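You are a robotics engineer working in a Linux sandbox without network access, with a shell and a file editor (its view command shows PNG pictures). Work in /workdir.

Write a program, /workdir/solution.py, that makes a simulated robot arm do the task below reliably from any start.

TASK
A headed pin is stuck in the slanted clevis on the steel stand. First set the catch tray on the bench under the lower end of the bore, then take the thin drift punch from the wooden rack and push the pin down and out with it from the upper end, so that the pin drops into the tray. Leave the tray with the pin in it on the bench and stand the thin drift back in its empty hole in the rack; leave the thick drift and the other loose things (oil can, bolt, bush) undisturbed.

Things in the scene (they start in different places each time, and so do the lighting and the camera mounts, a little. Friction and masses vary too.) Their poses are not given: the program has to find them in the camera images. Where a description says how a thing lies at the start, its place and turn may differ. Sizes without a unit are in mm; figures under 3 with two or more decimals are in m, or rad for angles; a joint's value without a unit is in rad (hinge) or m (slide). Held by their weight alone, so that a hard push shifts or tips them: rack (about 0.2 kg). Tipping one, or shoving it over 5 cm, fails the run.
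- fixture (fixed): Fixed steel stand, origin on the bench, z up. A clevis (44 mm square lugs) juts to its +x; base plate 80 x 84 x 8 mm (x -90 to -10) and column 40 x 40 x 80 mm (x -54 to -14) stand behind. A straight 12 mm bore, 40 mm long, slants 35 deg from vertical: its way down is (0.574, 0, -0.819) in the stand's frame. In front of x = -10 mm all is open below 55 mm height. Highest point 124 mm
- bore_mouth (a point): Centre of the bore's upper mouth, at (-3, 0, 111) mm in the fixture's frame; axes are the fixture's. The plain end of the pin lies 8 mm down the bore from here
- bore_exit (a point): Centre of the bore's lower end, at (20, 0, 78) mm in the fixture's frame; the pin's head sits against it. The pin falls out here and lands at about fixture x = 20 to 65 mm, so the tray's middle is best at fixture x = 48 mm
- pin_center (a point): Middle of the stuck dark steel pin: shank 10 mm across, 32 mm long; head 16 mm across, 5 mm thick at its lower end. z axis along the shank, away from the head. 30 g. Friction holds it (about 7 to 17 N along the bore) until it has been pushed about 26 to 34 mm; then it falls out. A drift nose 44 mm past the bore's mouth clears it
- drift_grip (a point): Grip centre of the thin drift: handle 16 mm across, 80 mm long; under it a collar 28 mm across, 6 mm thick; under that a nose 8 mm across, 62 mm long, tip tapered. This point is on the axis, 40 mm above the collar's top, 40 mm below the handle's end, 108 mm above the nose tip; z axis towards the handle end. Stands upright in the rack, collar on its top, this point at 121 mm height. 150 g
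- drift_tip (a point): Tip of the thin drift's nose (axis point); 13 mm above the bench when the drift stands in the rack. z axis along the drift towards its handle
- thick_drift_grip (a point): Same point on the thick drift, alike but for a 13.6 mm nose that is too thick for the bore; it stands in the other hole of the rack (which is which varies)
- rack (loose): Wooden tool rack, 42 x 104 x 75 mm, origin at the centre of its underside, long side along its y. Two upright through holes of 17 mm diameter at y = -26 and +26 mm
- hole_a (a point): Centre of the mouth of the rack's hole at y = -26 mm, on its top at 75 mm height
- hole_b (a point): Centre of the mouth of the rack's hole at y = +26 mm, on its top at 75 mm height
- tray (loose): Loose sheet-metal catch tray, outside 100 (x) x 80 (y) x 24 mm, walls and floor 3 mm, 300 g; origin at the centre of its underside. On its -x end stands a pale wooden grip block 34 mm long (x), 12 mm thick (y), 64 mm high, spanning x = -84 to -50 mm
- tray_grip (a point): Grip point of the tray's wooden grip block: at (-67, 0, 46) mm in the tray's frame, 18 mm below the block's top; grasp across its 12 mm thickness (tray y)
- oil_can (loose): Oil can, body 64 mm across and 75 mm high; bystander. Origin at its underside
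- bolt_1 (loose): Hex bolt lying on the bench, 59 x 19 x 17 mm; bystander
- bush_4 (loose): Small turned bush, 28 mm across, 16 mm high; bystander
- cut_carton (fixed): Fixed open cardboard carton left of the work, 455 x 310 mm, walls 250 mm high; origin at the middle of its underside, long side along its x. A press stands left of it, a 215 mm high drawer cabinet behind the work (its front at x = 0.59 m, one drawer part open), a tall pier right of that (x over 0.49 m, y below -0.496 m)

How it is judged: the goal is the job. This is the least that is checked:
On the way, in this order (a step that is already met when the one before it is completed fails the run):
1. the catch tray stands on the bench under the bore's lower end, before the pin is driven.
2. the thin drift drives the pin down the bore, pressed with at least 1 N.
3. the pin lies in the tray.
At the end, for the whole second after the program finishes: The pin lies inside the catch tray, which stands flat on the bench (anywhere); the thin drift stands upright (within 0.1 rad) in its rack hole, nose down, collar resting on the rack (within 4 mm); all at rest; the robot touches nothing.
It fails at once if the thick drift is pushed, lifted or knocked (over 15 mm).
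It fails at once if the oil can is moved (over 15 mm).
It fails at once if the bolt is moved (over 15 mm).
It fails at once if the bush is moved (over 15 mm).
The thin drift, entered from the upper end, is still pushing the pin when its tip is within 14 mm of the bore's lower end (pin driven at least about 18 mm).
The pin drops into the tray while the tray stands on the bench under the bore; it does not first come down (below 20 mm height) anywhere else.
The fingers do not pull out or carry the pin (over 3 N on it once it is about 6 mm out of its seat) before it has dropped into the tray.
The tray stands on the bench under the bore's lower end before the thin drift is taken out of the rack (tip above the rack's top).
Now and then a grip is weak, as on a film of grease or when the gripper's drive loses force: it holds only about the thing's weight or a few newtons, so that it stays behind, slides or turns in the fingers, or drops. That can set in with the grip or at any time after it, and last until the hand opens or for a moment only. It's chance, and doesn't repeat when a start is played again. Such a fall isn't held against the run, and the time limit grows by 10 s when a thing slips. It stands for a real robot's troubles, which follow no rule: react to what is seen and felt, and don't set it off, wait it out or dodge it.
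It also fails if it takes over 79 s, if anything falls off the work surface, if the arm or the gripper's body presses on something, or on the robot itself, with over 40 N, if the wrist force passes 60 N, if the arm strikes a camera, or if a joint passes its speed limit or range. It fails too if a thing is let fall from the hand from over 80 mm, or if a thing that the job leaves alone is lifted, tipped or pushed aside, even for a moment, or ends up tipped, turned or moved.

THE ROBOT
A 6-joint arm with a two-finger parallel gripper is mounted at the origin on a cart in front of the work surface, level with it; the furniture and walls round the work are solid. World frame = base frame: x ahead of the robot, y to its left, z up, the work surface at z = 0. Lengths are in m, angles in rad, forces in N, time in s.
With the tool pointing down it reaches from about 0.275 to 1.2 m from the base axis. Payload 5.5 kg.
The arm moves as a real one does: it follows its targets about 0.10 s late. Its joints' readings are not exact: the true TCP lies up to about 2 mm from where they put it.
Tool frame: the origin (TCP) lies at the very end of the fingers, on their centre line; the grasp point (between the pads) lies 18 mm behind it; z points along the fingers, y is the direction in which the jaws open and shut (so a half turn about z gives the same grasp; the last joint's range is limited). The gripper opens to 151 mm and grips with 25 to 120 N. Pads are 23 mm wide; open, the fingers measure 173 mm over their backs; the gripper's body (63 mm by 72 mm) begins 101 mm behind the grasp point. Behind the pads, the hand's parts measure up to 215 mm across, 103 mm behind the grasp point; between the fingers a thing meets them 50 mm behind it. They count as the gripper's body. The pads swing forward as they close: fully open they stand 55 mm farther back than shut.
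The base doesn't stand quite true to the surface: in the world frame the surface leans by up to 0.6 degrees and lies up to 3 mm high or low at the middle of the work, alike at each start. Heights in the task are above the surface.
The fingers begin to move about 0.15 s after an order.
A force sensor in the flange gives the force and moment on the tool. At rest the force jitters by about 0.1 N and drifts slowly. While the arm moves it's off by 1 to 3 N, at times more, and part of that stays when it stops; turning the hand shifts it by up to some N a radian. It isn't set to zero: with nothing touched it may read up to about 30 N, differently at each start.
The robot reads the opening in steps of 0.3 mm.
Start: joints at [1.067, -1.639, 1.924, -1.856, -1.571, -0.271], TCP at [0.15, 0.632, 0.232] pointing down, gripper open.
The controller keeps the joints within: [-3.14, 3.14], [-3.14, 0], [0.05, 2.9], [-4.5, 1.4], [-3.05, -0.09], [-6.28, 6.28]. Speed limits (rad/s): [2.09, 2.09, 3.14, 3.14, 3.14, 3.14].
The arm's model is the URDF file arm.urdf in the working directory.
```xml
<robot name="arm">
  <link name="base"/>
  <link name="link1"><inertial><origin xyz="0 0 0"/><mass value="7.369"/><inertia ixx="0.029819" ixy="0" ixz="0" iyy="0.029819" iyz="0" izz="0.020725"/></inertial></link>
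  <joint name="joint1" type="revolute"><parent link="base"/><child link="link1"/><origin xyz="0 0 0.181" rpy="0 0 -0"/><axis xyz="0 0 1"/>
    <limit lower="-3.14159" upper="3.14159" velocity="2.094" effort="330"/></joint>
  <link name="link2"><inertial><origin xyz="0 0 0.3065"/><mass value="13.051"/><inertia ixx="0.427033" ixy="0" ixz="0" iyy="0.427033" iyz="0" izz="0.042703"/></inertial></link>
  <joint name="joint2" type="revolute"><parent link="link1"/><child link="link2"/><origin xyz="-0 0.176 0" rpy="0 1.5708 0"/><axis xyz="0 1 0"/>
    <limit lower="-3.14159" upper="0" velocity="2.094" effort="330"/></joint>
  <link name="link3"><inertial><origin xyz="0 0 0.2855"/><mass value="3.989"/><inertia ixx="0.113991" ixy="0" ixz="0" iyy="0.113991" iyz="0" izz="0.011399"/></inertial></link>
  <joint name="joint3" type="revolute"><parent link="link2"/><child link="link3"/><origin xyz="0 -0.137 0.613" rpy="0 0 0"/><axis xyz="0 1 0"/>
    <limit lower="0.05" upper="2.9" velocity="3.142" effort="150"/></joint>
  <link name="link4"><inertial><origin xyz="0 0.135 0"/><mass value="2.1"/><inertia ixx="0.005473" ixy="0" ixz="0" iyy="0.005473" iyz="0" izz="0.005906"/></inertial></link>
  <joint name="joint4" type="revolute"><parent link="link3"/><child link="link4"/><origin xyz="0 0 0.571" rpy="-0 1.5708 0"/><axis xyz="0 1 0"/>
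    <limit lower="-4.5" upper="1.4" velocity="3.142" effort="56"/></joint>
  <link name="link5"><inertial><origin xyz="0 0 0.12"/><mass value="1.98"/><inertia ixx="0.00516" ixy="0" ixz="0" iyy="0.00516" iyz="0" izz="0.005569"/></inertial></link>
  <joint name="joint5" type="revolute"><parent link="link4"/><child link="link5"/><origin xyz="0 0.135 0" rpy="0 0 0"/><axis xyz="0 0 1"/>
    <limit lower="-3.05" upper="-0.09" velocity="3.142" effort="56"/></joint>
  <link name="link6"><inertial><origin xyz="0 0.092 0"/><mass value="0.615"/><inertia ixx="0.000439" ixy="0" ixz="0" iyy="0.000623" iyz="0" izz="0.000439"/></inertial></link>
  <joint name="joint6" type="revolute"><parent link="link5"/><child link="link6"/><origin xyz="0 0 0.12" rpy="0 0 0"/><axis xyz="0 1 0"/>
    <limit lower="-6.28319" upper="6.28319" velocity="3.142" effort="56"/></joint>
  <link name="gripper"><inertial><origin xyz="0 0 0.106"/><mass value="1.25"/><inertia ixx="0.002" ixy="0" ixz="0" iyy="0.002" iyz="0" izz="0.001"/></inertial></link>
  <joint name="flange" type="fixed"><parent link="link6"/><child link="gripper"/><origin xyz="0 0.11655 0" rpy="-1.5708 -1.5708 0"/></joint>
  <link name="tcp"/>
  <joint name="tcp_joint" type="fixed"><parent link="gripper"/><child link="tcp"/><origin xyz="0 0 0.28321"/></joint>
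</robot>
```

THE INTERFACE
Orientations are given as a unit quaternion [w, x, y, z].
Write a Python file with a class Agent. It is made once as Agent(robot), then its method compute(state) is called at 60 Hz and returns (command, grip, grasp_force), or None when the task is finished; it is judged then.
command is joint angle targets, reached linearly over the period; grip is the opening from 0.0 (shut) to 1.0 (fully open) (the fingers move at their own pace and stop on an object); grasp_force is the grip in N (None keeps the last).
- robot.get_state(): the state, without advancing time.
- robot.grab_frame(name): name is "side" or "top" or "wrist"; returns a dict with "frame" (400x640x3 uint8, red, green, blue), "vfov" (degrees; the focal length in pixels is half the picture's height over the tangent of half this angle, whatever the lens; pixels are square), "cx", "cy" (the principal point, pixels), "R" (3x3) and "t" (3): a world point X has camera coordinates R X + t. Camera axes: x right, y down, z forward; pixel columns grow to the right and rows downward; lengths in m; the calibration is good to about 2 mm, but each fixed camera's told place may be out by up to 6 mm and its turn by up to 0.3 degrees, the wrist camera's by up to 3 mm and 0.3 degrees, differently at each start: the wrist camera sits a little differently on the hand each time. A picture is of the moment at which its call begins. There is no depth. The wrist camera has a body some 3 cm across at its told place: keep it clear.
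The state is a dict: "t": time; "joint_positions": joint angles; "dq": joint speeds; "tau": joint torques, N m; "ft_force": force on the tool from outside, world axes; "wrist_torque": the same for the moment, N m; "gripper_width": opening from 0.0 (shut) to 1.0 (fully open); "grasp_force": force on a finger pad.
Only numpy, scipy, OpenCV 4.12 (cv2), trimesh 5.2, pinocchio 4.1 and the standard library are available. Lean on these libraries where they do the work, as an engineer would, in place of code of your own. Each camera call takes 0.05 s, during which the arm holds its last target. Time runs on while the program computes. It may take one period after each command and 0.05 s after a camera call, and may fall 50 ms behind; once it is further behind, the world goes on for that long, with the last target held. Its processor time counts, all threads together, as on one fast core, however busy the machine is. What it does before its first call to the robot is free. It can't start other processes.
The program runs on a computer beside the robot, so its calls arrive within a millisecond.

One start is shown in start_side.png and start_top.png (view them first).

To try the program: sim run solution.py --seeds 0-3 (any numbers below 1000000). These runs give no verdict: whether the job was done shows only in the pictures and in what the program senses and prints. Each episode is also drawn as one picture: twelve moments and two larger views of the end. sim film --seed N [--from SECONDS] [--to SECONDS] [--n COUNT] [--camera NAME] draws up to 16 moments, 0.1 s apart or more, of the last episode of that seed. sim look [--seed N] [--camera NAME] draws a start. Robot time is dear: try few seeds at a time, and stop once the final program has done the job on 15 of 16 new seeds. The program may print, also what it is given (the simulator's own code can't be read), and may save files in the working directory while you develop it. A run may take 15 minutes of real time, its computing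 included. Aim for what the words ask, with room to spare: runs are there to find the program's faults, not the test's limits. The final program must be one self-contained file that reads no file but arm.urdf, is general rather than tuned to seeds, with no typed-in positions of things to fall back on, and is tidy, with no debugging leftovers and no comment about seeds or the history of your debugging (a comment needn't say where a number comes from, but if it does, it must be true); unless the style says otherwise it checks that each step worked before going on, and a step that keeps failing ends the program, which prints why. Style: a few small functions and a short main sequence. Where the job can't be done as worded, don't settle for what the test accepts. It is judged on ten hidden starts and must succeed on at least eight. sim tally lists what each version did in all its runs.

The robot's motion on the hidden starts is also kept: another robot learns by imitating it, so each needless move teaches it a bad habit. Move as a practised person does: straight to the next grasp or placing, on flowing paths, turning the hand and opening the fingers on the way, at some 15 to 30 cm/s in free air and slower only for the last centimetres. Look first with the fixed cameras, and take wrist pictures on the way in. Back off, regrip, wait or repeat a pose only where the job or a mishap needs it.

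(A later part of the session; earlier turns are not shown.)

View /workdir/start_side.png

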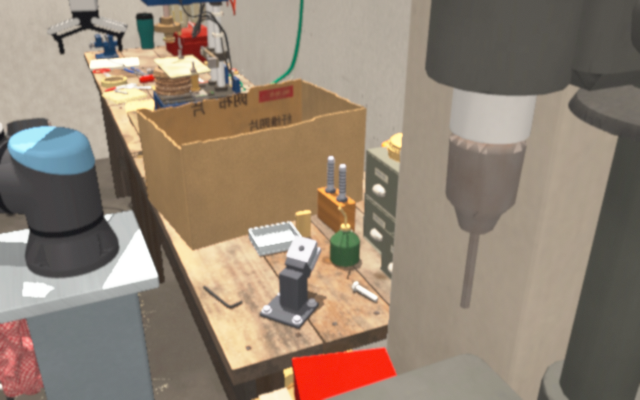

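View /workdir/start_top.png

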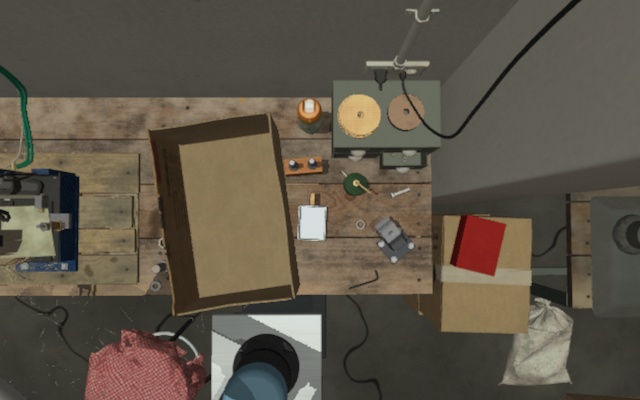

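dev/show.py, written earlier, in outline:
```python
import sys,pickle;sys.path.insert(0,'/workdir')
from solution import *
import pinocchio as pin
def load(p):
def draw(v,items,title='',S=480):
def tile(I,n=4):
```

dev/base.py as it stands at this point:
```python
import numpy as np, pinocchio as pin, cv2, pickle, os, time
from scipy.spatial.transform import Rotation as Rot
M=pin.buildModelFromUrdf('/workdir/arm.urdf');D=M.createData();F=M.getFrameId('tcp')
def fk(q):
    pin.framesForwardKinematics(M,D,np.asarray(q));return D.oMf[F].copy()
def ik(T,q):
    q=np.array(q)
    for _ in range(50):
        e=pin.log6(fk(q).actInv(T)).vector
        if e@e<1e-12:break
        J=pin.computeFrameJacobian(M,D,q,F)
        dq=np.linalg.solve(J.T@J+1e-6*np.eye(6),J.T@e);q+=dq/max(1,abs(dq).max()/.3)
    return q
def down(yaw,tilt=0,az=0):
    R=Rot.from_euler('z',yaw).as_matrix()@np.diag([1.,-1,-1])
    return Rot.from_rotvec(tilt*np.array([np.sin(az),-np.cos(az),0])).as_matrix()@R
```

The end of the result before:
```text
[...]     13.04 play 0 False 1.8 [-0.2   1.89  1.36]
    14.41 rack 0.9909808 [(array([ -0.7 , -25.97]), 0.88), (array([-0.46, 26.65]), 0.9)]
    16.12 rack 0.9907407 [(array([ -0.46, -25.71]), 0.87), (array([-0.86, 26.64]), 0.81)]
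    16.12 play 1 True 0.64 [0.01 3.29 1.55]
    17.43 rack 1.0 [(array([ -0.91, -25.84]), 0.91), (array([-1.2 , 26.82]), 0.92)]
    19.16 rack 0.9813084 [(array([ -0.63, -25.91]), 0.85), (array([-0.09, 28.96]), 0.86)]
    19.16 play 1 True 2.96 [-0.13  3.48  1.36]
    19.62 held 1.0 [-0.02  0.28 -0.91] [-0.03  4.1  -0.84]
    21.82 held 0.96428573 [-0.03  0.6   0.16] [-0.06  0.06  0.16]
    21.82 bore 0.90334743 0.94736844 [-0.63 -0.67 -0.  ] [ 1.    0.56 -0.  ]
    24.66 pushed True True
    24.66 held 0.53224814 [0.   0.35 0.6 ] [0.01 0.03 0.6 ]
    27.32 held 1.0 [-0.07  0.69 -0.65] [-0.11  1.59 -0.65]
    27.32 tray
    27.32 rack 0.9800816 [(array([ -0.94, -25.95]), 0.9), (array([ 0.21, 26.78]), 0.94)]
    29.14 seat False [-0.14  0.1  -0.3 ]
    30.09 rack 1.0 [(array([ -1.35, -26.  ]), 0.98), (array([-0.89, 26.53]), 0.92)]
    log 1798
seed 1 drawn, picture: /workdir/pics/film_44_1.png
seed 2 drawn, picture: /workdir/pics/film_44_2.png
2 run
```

```bash
cd /workdir; python3 dev/show.py 1797; cp pics/a.png pics/c.png; cp pics/b.png pics/d.png; python3 dev/show.py 1798
```

View /workdir/pics/c.png

View /workdir/pics/d.png

View /workdir/pics/a.png

View /workdir/pics/b.png

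View /workdir/pics/film_44_2.png

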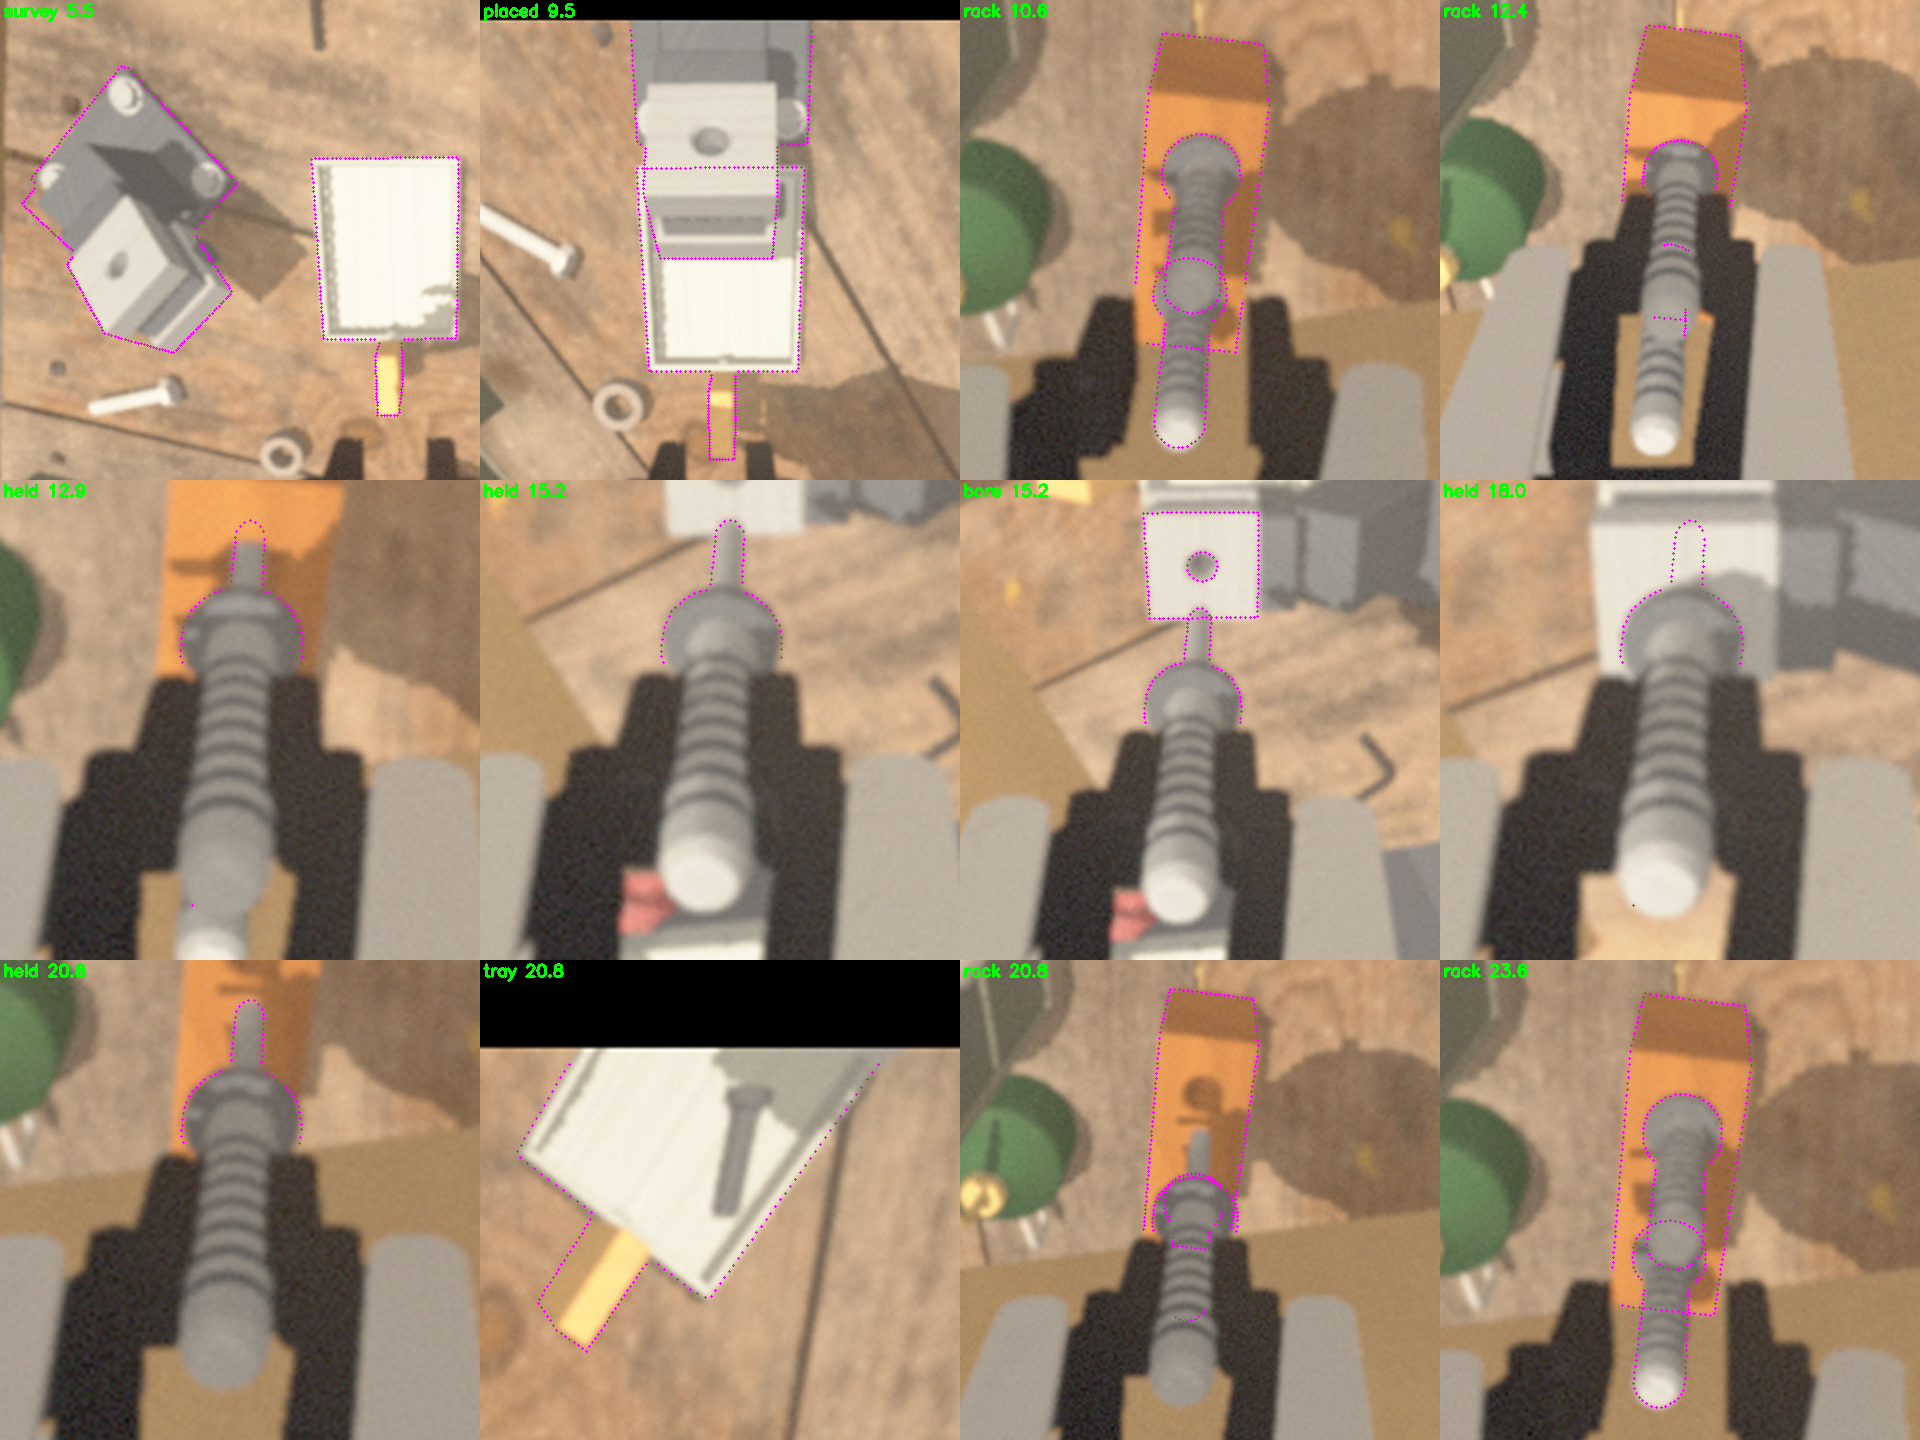

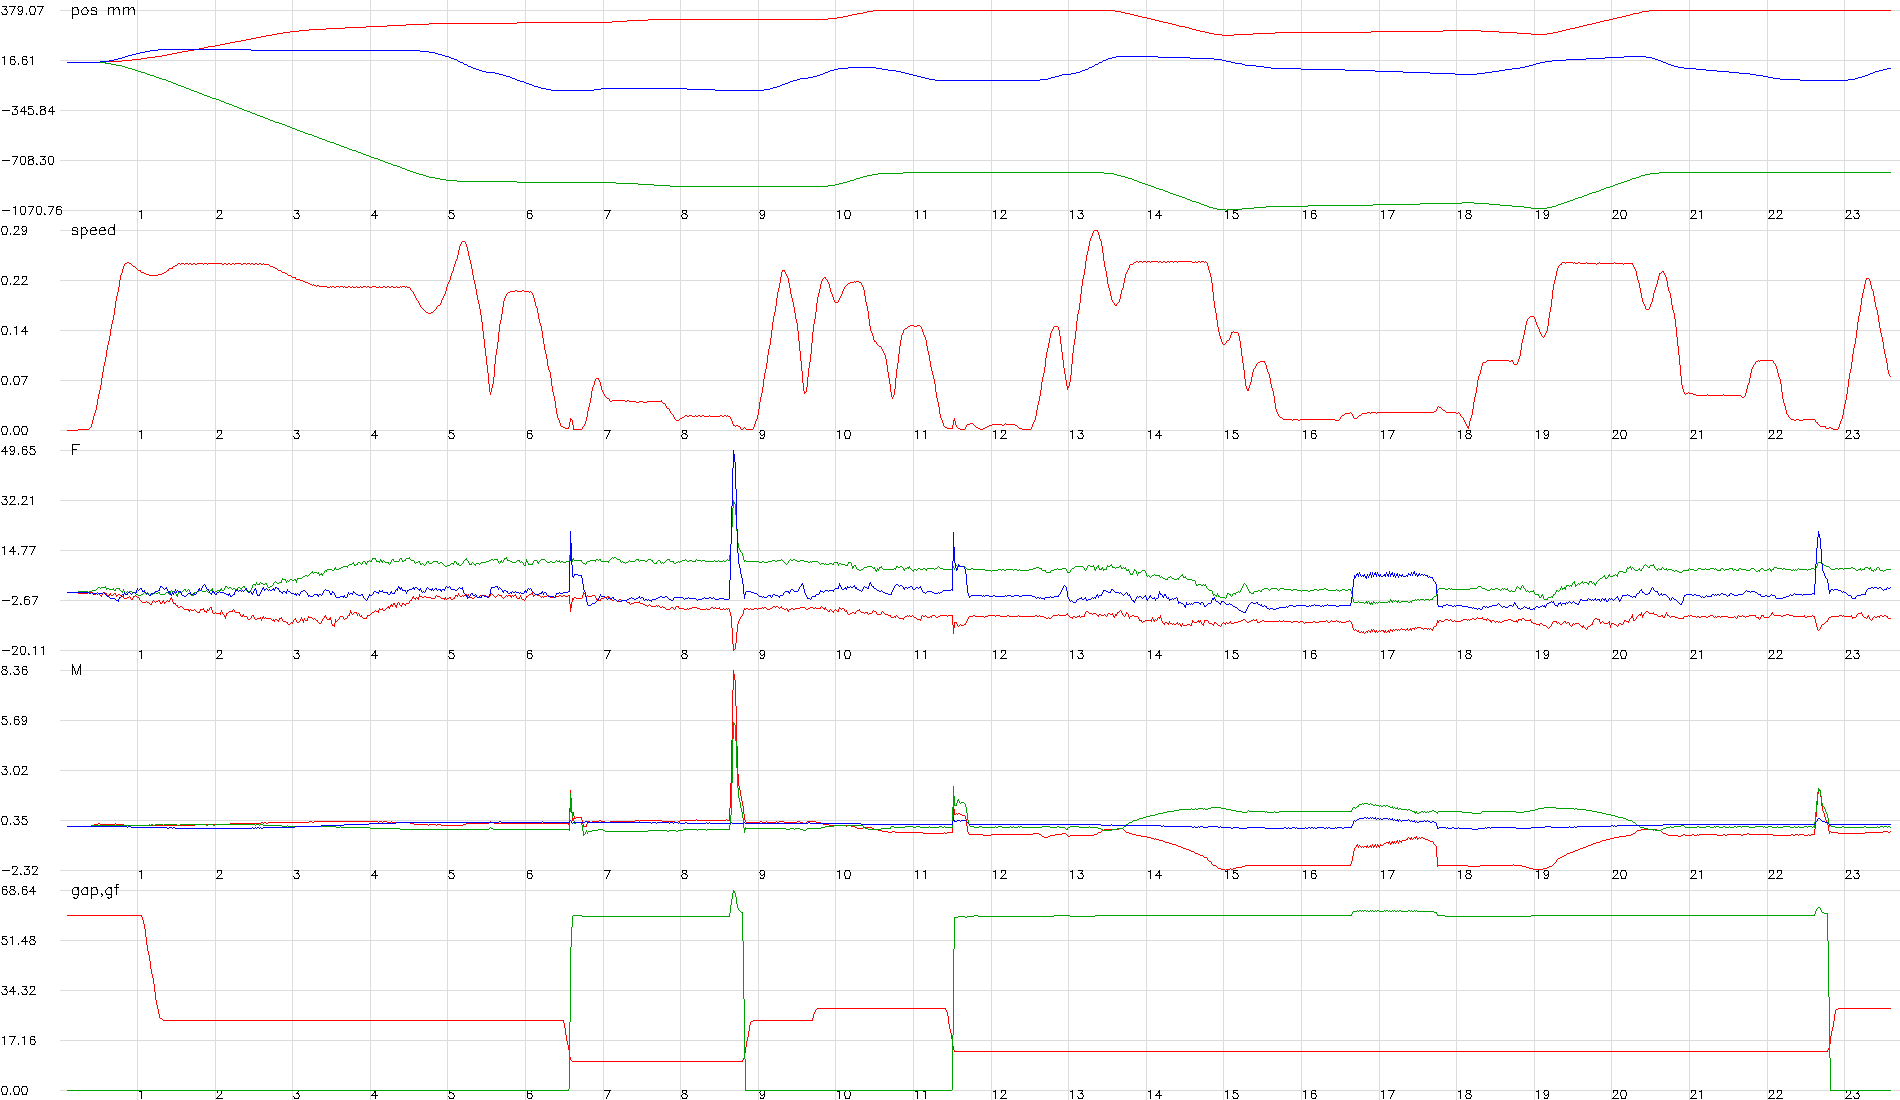

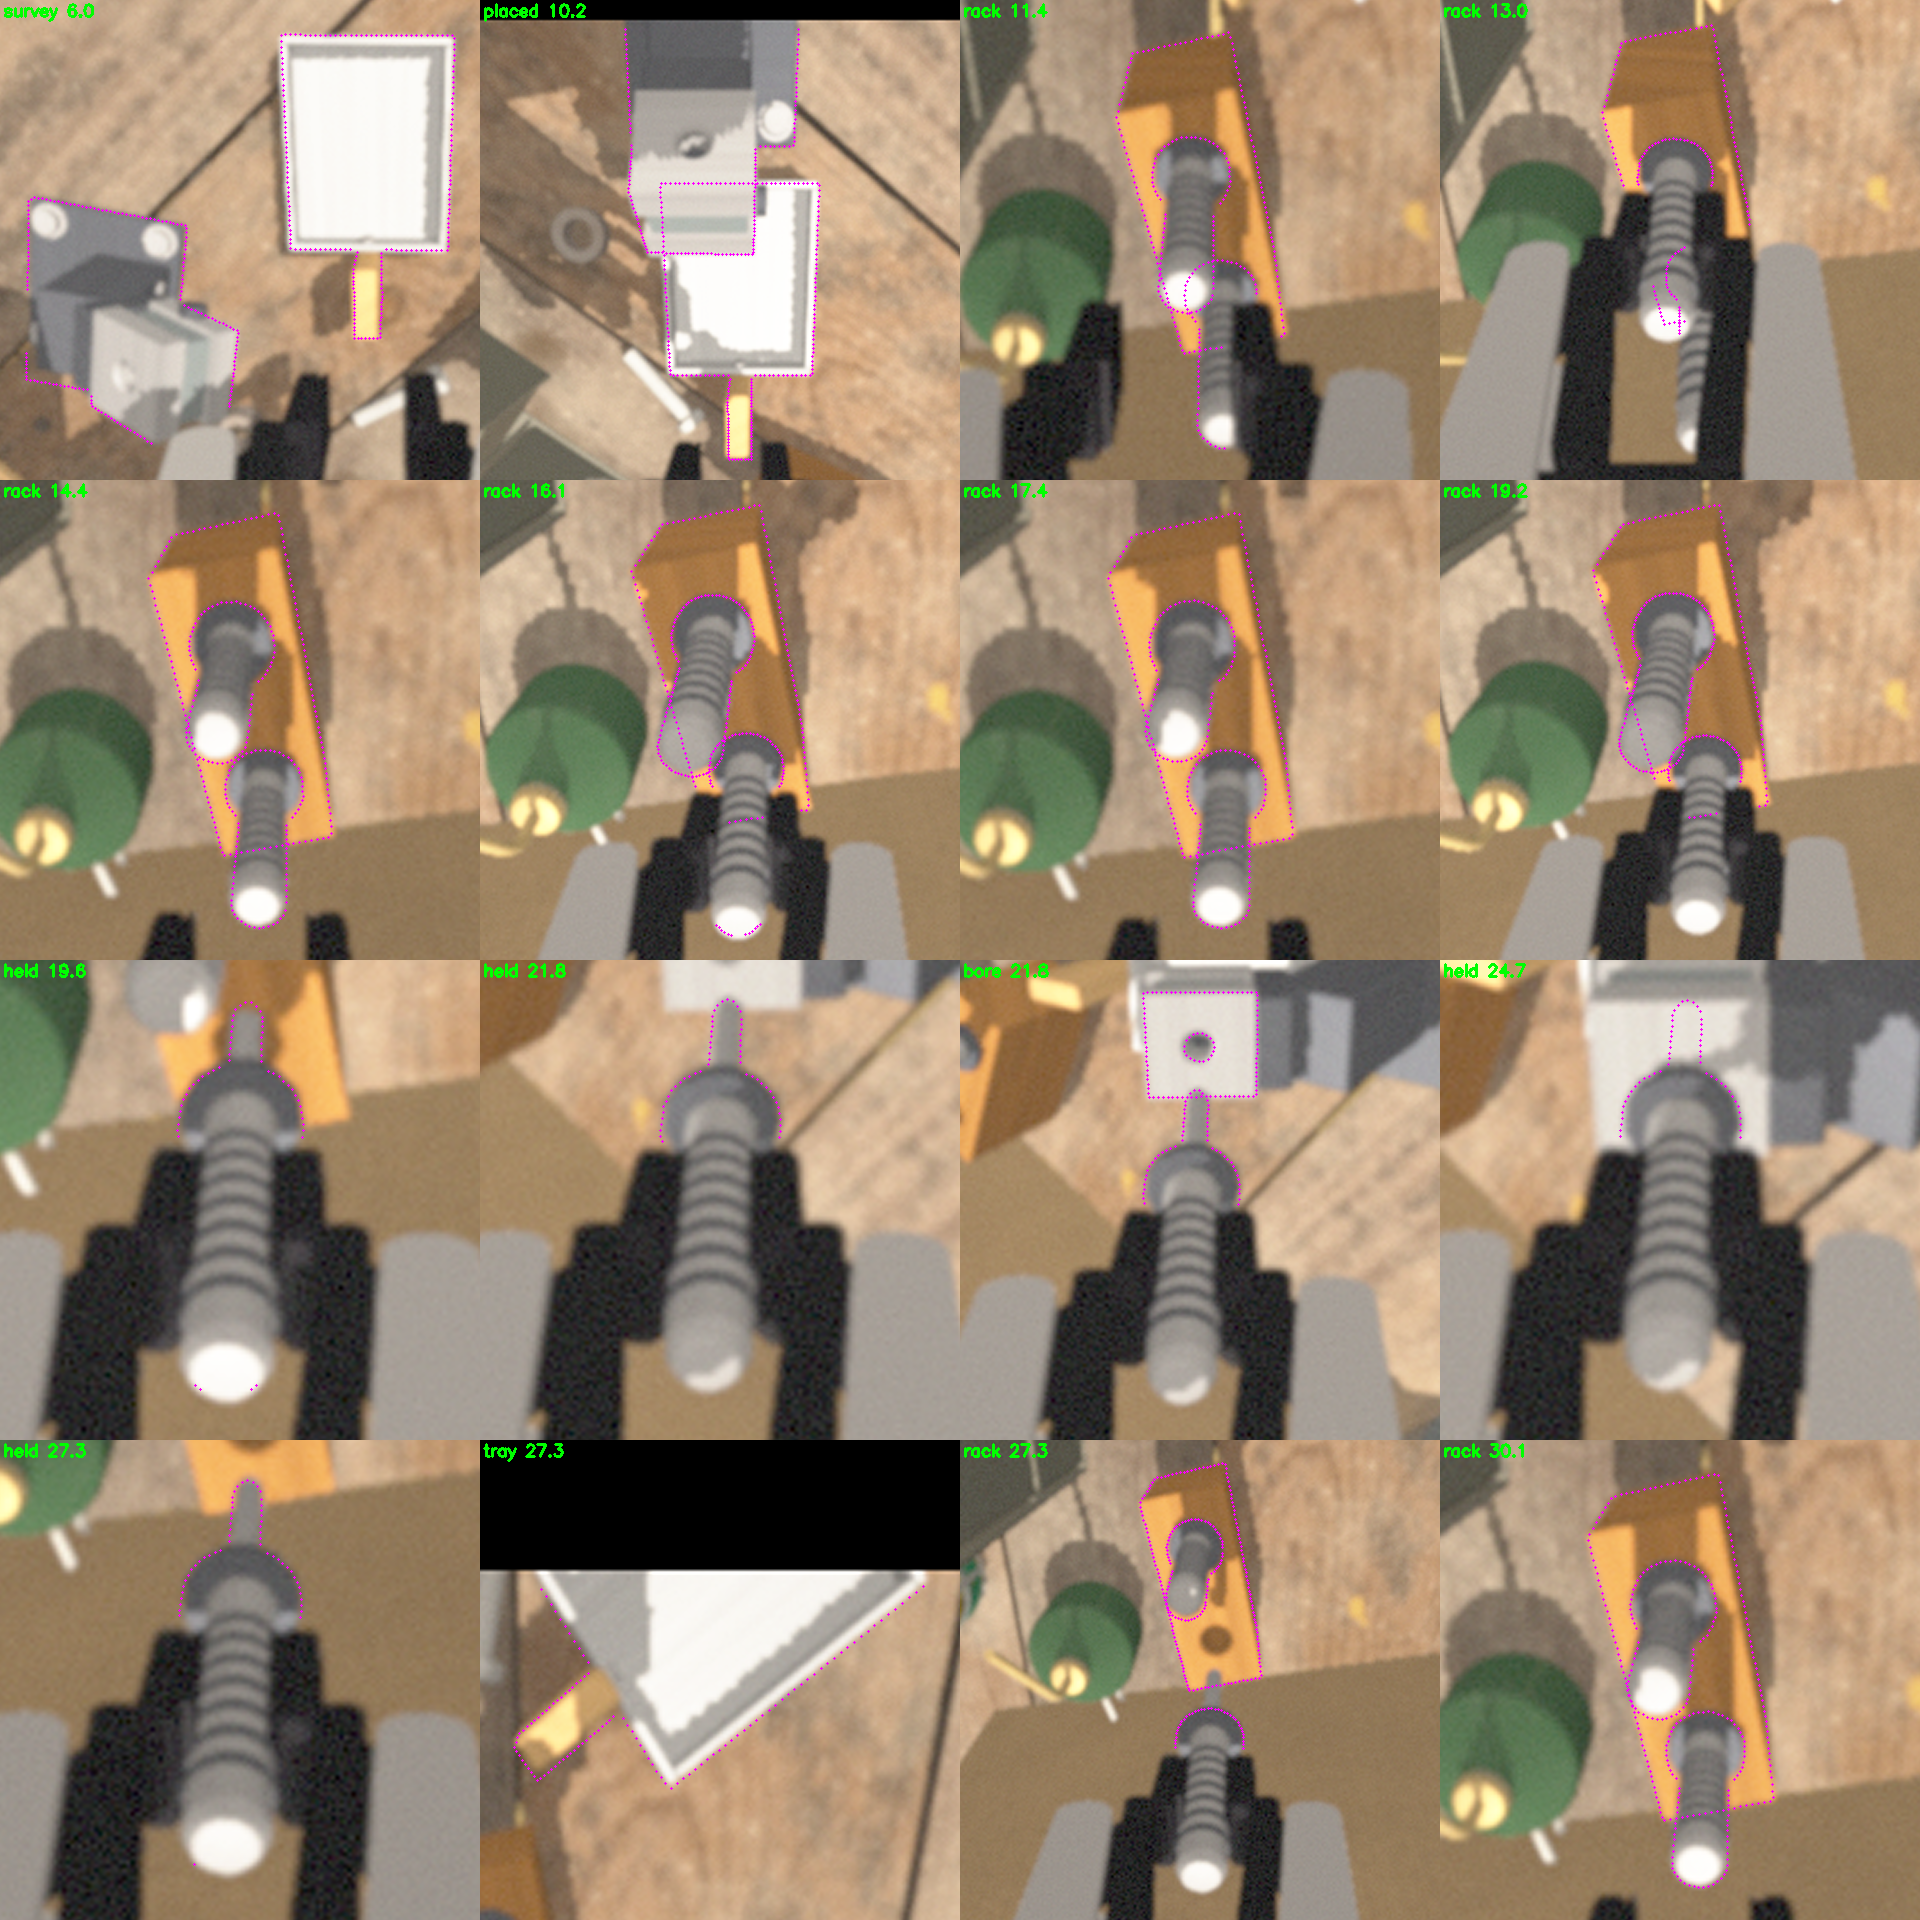

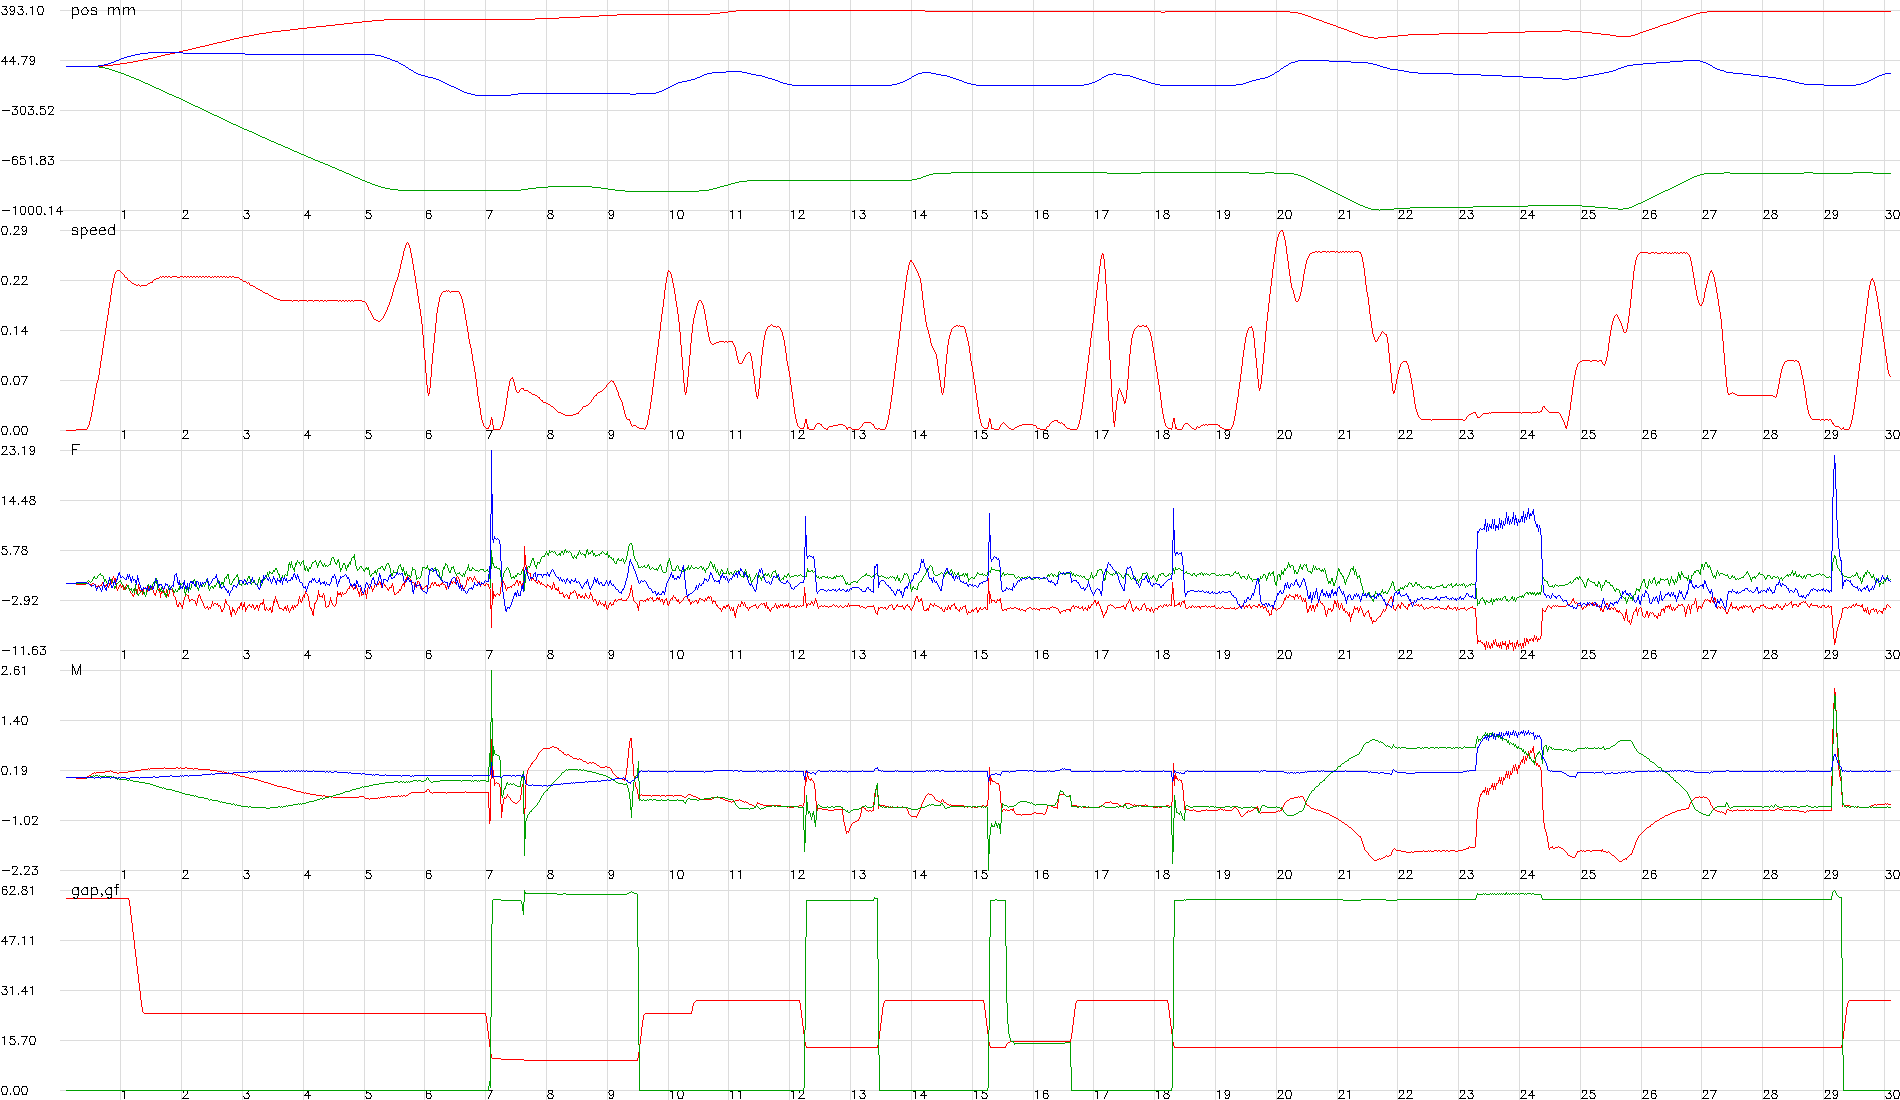

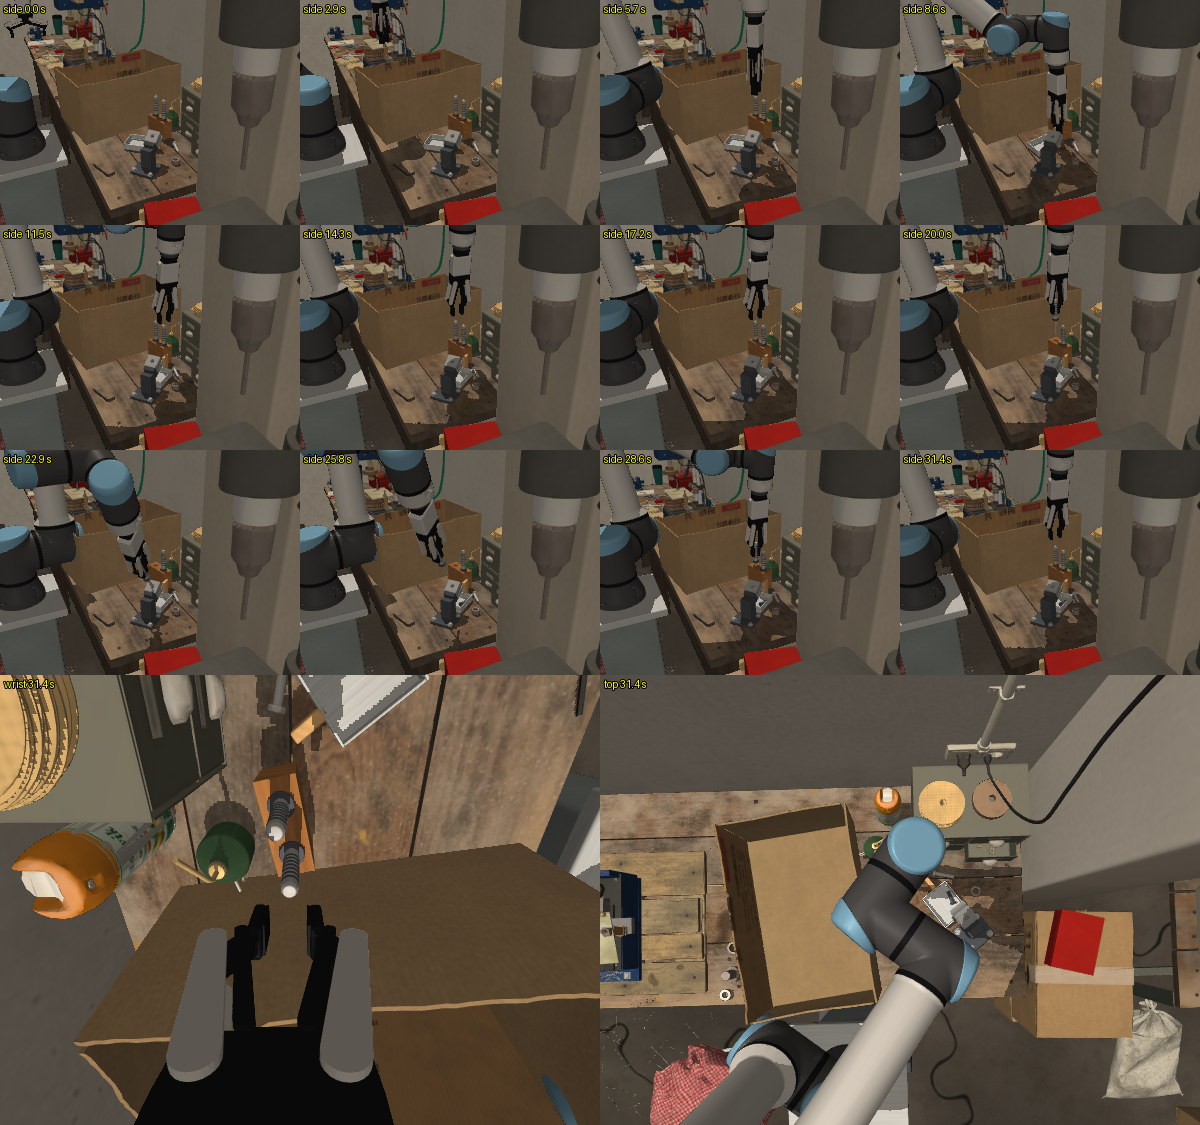

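```bash
cd /workdir; cat > dev/t5.py <<'E'
import sys;sys.path.insert(0,'dev')
from show import *
from base import fk
np.set_printoptions(precision=2,suppress=True,linewidth=150)
for p,t0,t1,k in((1721,6.9,10,6),(1797,6.3,8.8,6),(1798,6.8,9.6,6)):
    st,V=load(p);S=[s for s in st if t0<s['t']<t1];M0=None
    for s in S[::k]:
        R=fk(s['joint_positions']).rotation;M=R.T@s['wrist_torque'];F=R.T@s['ft_force']
        if M0 is None:M0,F0=M,F
        print('%.2f'%s['t'],M-M0,F-F0,round(s['grasp_force']),round(s['gripper_width']*151,1))
    print()
E
python3 dev/t5.py; sim film --seed 2 --from 23.8 --to 25.3 --n 4 --camera top
```

```text
6.92 [0. 0. 0.] [0. 0. 0.] 0 23.9
7.02 [ 0.    0.02 -0.01] [ 0.3  -0.54 -0.48] 0 23.9
7.12 [ 0.   -0.01 -0.01] [ 0.44 -0.52 -0.98] 0 20.1
7.22 [-0.12  4.35  0.01] [ 10.77  -0.27 -21.35] 90 8.6
7.32 [-0.08  3.83  0.03] [ 10.39  -0.29 -20.38] 90 8.6
7.42 [-0.06 -0.14  0.  ] [ 0.42 -0.42  3.36] 91 8.4
7.52 [ 0.   -0.02  0.01] [0.74 0.01 4.05] 91 8.4
7.62 [ 0.   -0.01  0.  ] [ 1.26 -0.83  1.42] 91 8.4
7.72 [-0.01 -0.13 -0.01] [ 0.15 -1.73  2.36] 91 8.4
7.82 [ 0.   -0.18 -0.02] [-0.2  -2.38  1.97] 91 8.4
7.92 [ 0.03 -0.17 -0.02] [ 0.35 -2.24  1.89] 91 8.4
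8.02 [ 0.02 -0.19 -0.02] [ 0.08 -2.87  1.72] 91 8.4
8.12 [ 0.03 -0.2  -0.02] [-0.95 -3.29  1.95] 91 8.4
8.22 [ 0.03 -0.19 -0.02] [ 0.33 -3.6   2.81] 91 8.4
8.32 [ 0.03 -0.21 -0.03] [-0.73 -4.14  2.02] 91 8.4
8.42 [ 0.04 -0.18 -0.04] [-0.49 -4.82  2.74] 91 8.4
8.52 [ 0.04 -0.21 -0.04] [-1.64 -4.61  2.18] 91 8.4
8.62 [ 0.05 -0.2  -0.03] [-0.31 -5.04  2.46] 91 8.4
8.72 [ 0.06 -0.2  -0.05] [-0.17 -5.61  3.09] 91 8.4
8.82 [ 0.06 -0.2  -0.05] [-0.35 -6.    2.83] 91 8.4
8.92 [ 0.07 -0.2  -0.05] [-0.33 -7.    2.66] 91 8.4
9.02 [ 0.07 -0.2  -0.06] [-0.68 -7.14  2.95] 91 8.4
9.12 [ 0.08 -0.2  -0.06] [-0.56 -7.94  2.83] 91 8.4
9.22 [ 0.09 -0.21 -0.07] [ 0.32 -7.42  2.38] 91 8.4
9.32 [ 0.13 -0.16 -0.07] [ 1.52 -8.92  2.53] 91 8.4
9.42 [ 0.16 -0.14 -0.08] [ 1.67 -8.22  2.44] 91 8.4
9.52 [ 0.18 -0.13 -0.09] [ 1.36 -9.24  1.59] 91 8.4
9.62 [ 0.11 -0.17 -0.08] [ 1.46 -8.92  2.  ] 91 8.4
9.72 [ 0.1  -0.17 -0.08] [ 1.34 -9.1   2.11] 91 8.4
9.82 [ 0.1  -0.16 -0.08] [ 1.   -9.06  2.14] 91 8.4
9.92 [ 0.11 -0.17 -0.07] [ 1.27 -9.    2.05] 91 8.4

6.32 [0. 0. 0.] [0. 0. 0.] 0 23.9
6.42 [-0.    0.01 -0.02] [-0.33  0.   -1.07] 0 23.9
6.52 [ 0.01 -0.02 -0.01] [-0.28 -0.28 -1.57] 0 20.1
6.62 [-0.7   0.4   0.03] [ 0.49  1.27 -6.65] 60 9.9
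6.72 [-0.38  0.25  0.02] [ 0.12  0.53 -7.3 ] 60 9.9
6.82 [-0.06 -0.12 -0.01] [-0.49  0.19  2.97] 60 9.7
6.92 [-0.1  -0.06  0.01] [0.73 0.95 1.79] 60 9.7
7.02 [-0.06 -0.07 -0.  ] [0.4  0.14 0.02] 60 9.7
7.12 [-0.03 -0.12  0.  ] [1.08 2.11 0.35] 60 9.7
7.22 [-0.01 -0.13  0.  ] [1.16 1.22 1.54] 60 9.7
7.32 [ 0.   -0.13 -0.  ] [2.8  1.04 0.89] 60 9.7
7.42 [-0.01 -0.14  0.01] [2.84 1.88 1.15] 60 9.7
7.52 [-0.01 -0.13  0.01] [3.47 2.71 0.65] 60 9.7
7.62 [-0.01 -0.14  0.03] [4.06 3.49 1.72] 60 9.7
7.72 [-0.01 -0.12  0.03] [3.9  3.57 0.45] 60 9.7
7.82 [ 0.06 -0.09  0.03] [ 4.86  4.81 -0.21] 60 9.7
7.92 [ 0.07 -0.05  0.03] [5.58 4.66 0.42] 60 9.7
8.02 [ 0.01 -0.1   0.04] [4.64 4.8  0.27] 60 9.7
8.12 [-0.01 -0.1   0.04] [4.69 4.82 0.47] 60 9.7
8.22 [-0.   -0.12  0.04] [4.36 4.85 1.17] 60 9.7
8.32 [-0.02 -0.1   0.04] [5.19 4.95 0.76] 60 9.7
8.42 [-0.02 -0.11  0.04] [4.8  4.73 0.29] 60 9.7
8.52 [-0.02 -0.1   0.05] [5.   5.12 0.52] 60 9.7
8.62 [-0.02 -0.11  0.04] [4.62 4.96 0.94] 60 9.7
8.72 [-6.01 -2.06  0.04] [ -0.68  20.37 -29.37] 65 9.7

6.81 [0. 0. 0.] [0. 0. 0.] 0 23.9
6.91 [ 0.01  0.01 -0.01] [ 1.16 -1.12  0.4 ] 0 23.9
7.01 [-0.   -0.01  0.  ] [ 0.77 -0.92 -0.26] 0 22.4
7.11 [-0.19  0.65  0.05] [ 1.46 -0.04 -7.86] 60 9.9
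7.21 [0.24 0.6  0.01] [ 2.46 -1.97 -7.59] 60 9.9
7.31 [-0.04 -0.23  0.  ] [ 0.52 -1.09  3.33] 60 9.7
7.41 [ 0.07 -0.15  0.  ] [ 0.64 -1.83  3.99] 60 9.7
7.51 [ 0.12 -0.25 -0.  ] [-0.17 -1.46  2.42] 60 9.7
7.61 [-0.13  0.21  0.01] [ 1.24 -0.99  0.4 ] 58 9.7
7.71 [-0.93 -0.34  0.25] [ 0.08  0.26 -1.07] 62 9.2
7.81 [-1.01 -0.15  0.24] [ 1.69 -0.07 -1.55] 62 9.2
7.91 [-1.13  0.06  0.25] [ 2.68  0.1  -1.42] 62 9.2
8.01 [-1.14  0.24  0.25] [ 3.11  1.18 -1.76] 62 9.2
8.11 [-1.17  0.35  0.22] [ 2.89  1.51 -2.11] 62 9.2
8.21 [-1.08  0.43  0.21] [ 4.97  1.08 -0.37] 62 9.2
8.31 [-1.    0.49  0.2 ] [5.28 2.01 0.08] 62 9.2
8.41 [-0.99  0.45  0.18] [ 5.    1.56 -0.51] 62 9.2
8.51 [-0.98  0.4   0.17] [ 5.9   1.63 -0.06] 62 9.2
8.61 [-0.96  0.35  0.16] [5.86 1.91 0.74] 61 9.2
8.71 [-0.94  0.26  0.15] [5.82 2.35 0.84] 61 9.2
8.81 [-0.94  0.19  0.14] [ 6.28  2.19 -0.38] 61 9.2
8.91 [-0.85  0.13  0.12] [ 6.83  3.26 -0.12] 61 9.2
9.01 [-0.85  0.05  0.1 ] [ 7.31  4.28 -0.11] 61 9.2
9.11 [-0.69  0.01  0.08] [7.13 3.09 0.36] 61 9.2
9.21 [-0.55 -0.01  0.07] [6.48 2.59 1.66] 61 9.2
9.31 [-0.66 -0.09  0.11] [ 6.46  3.11 -0.53] 61 9.2
9.41 [-0.76 -0.6   0.13] [ 4.45  4.11 -3.25] 62 9.2
9.51 [-0.48  0.7  -0.  ] [ 8.82  2.97 -0.16] 29 10.9

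picture: /workdir/pics/part_0_2.png
```

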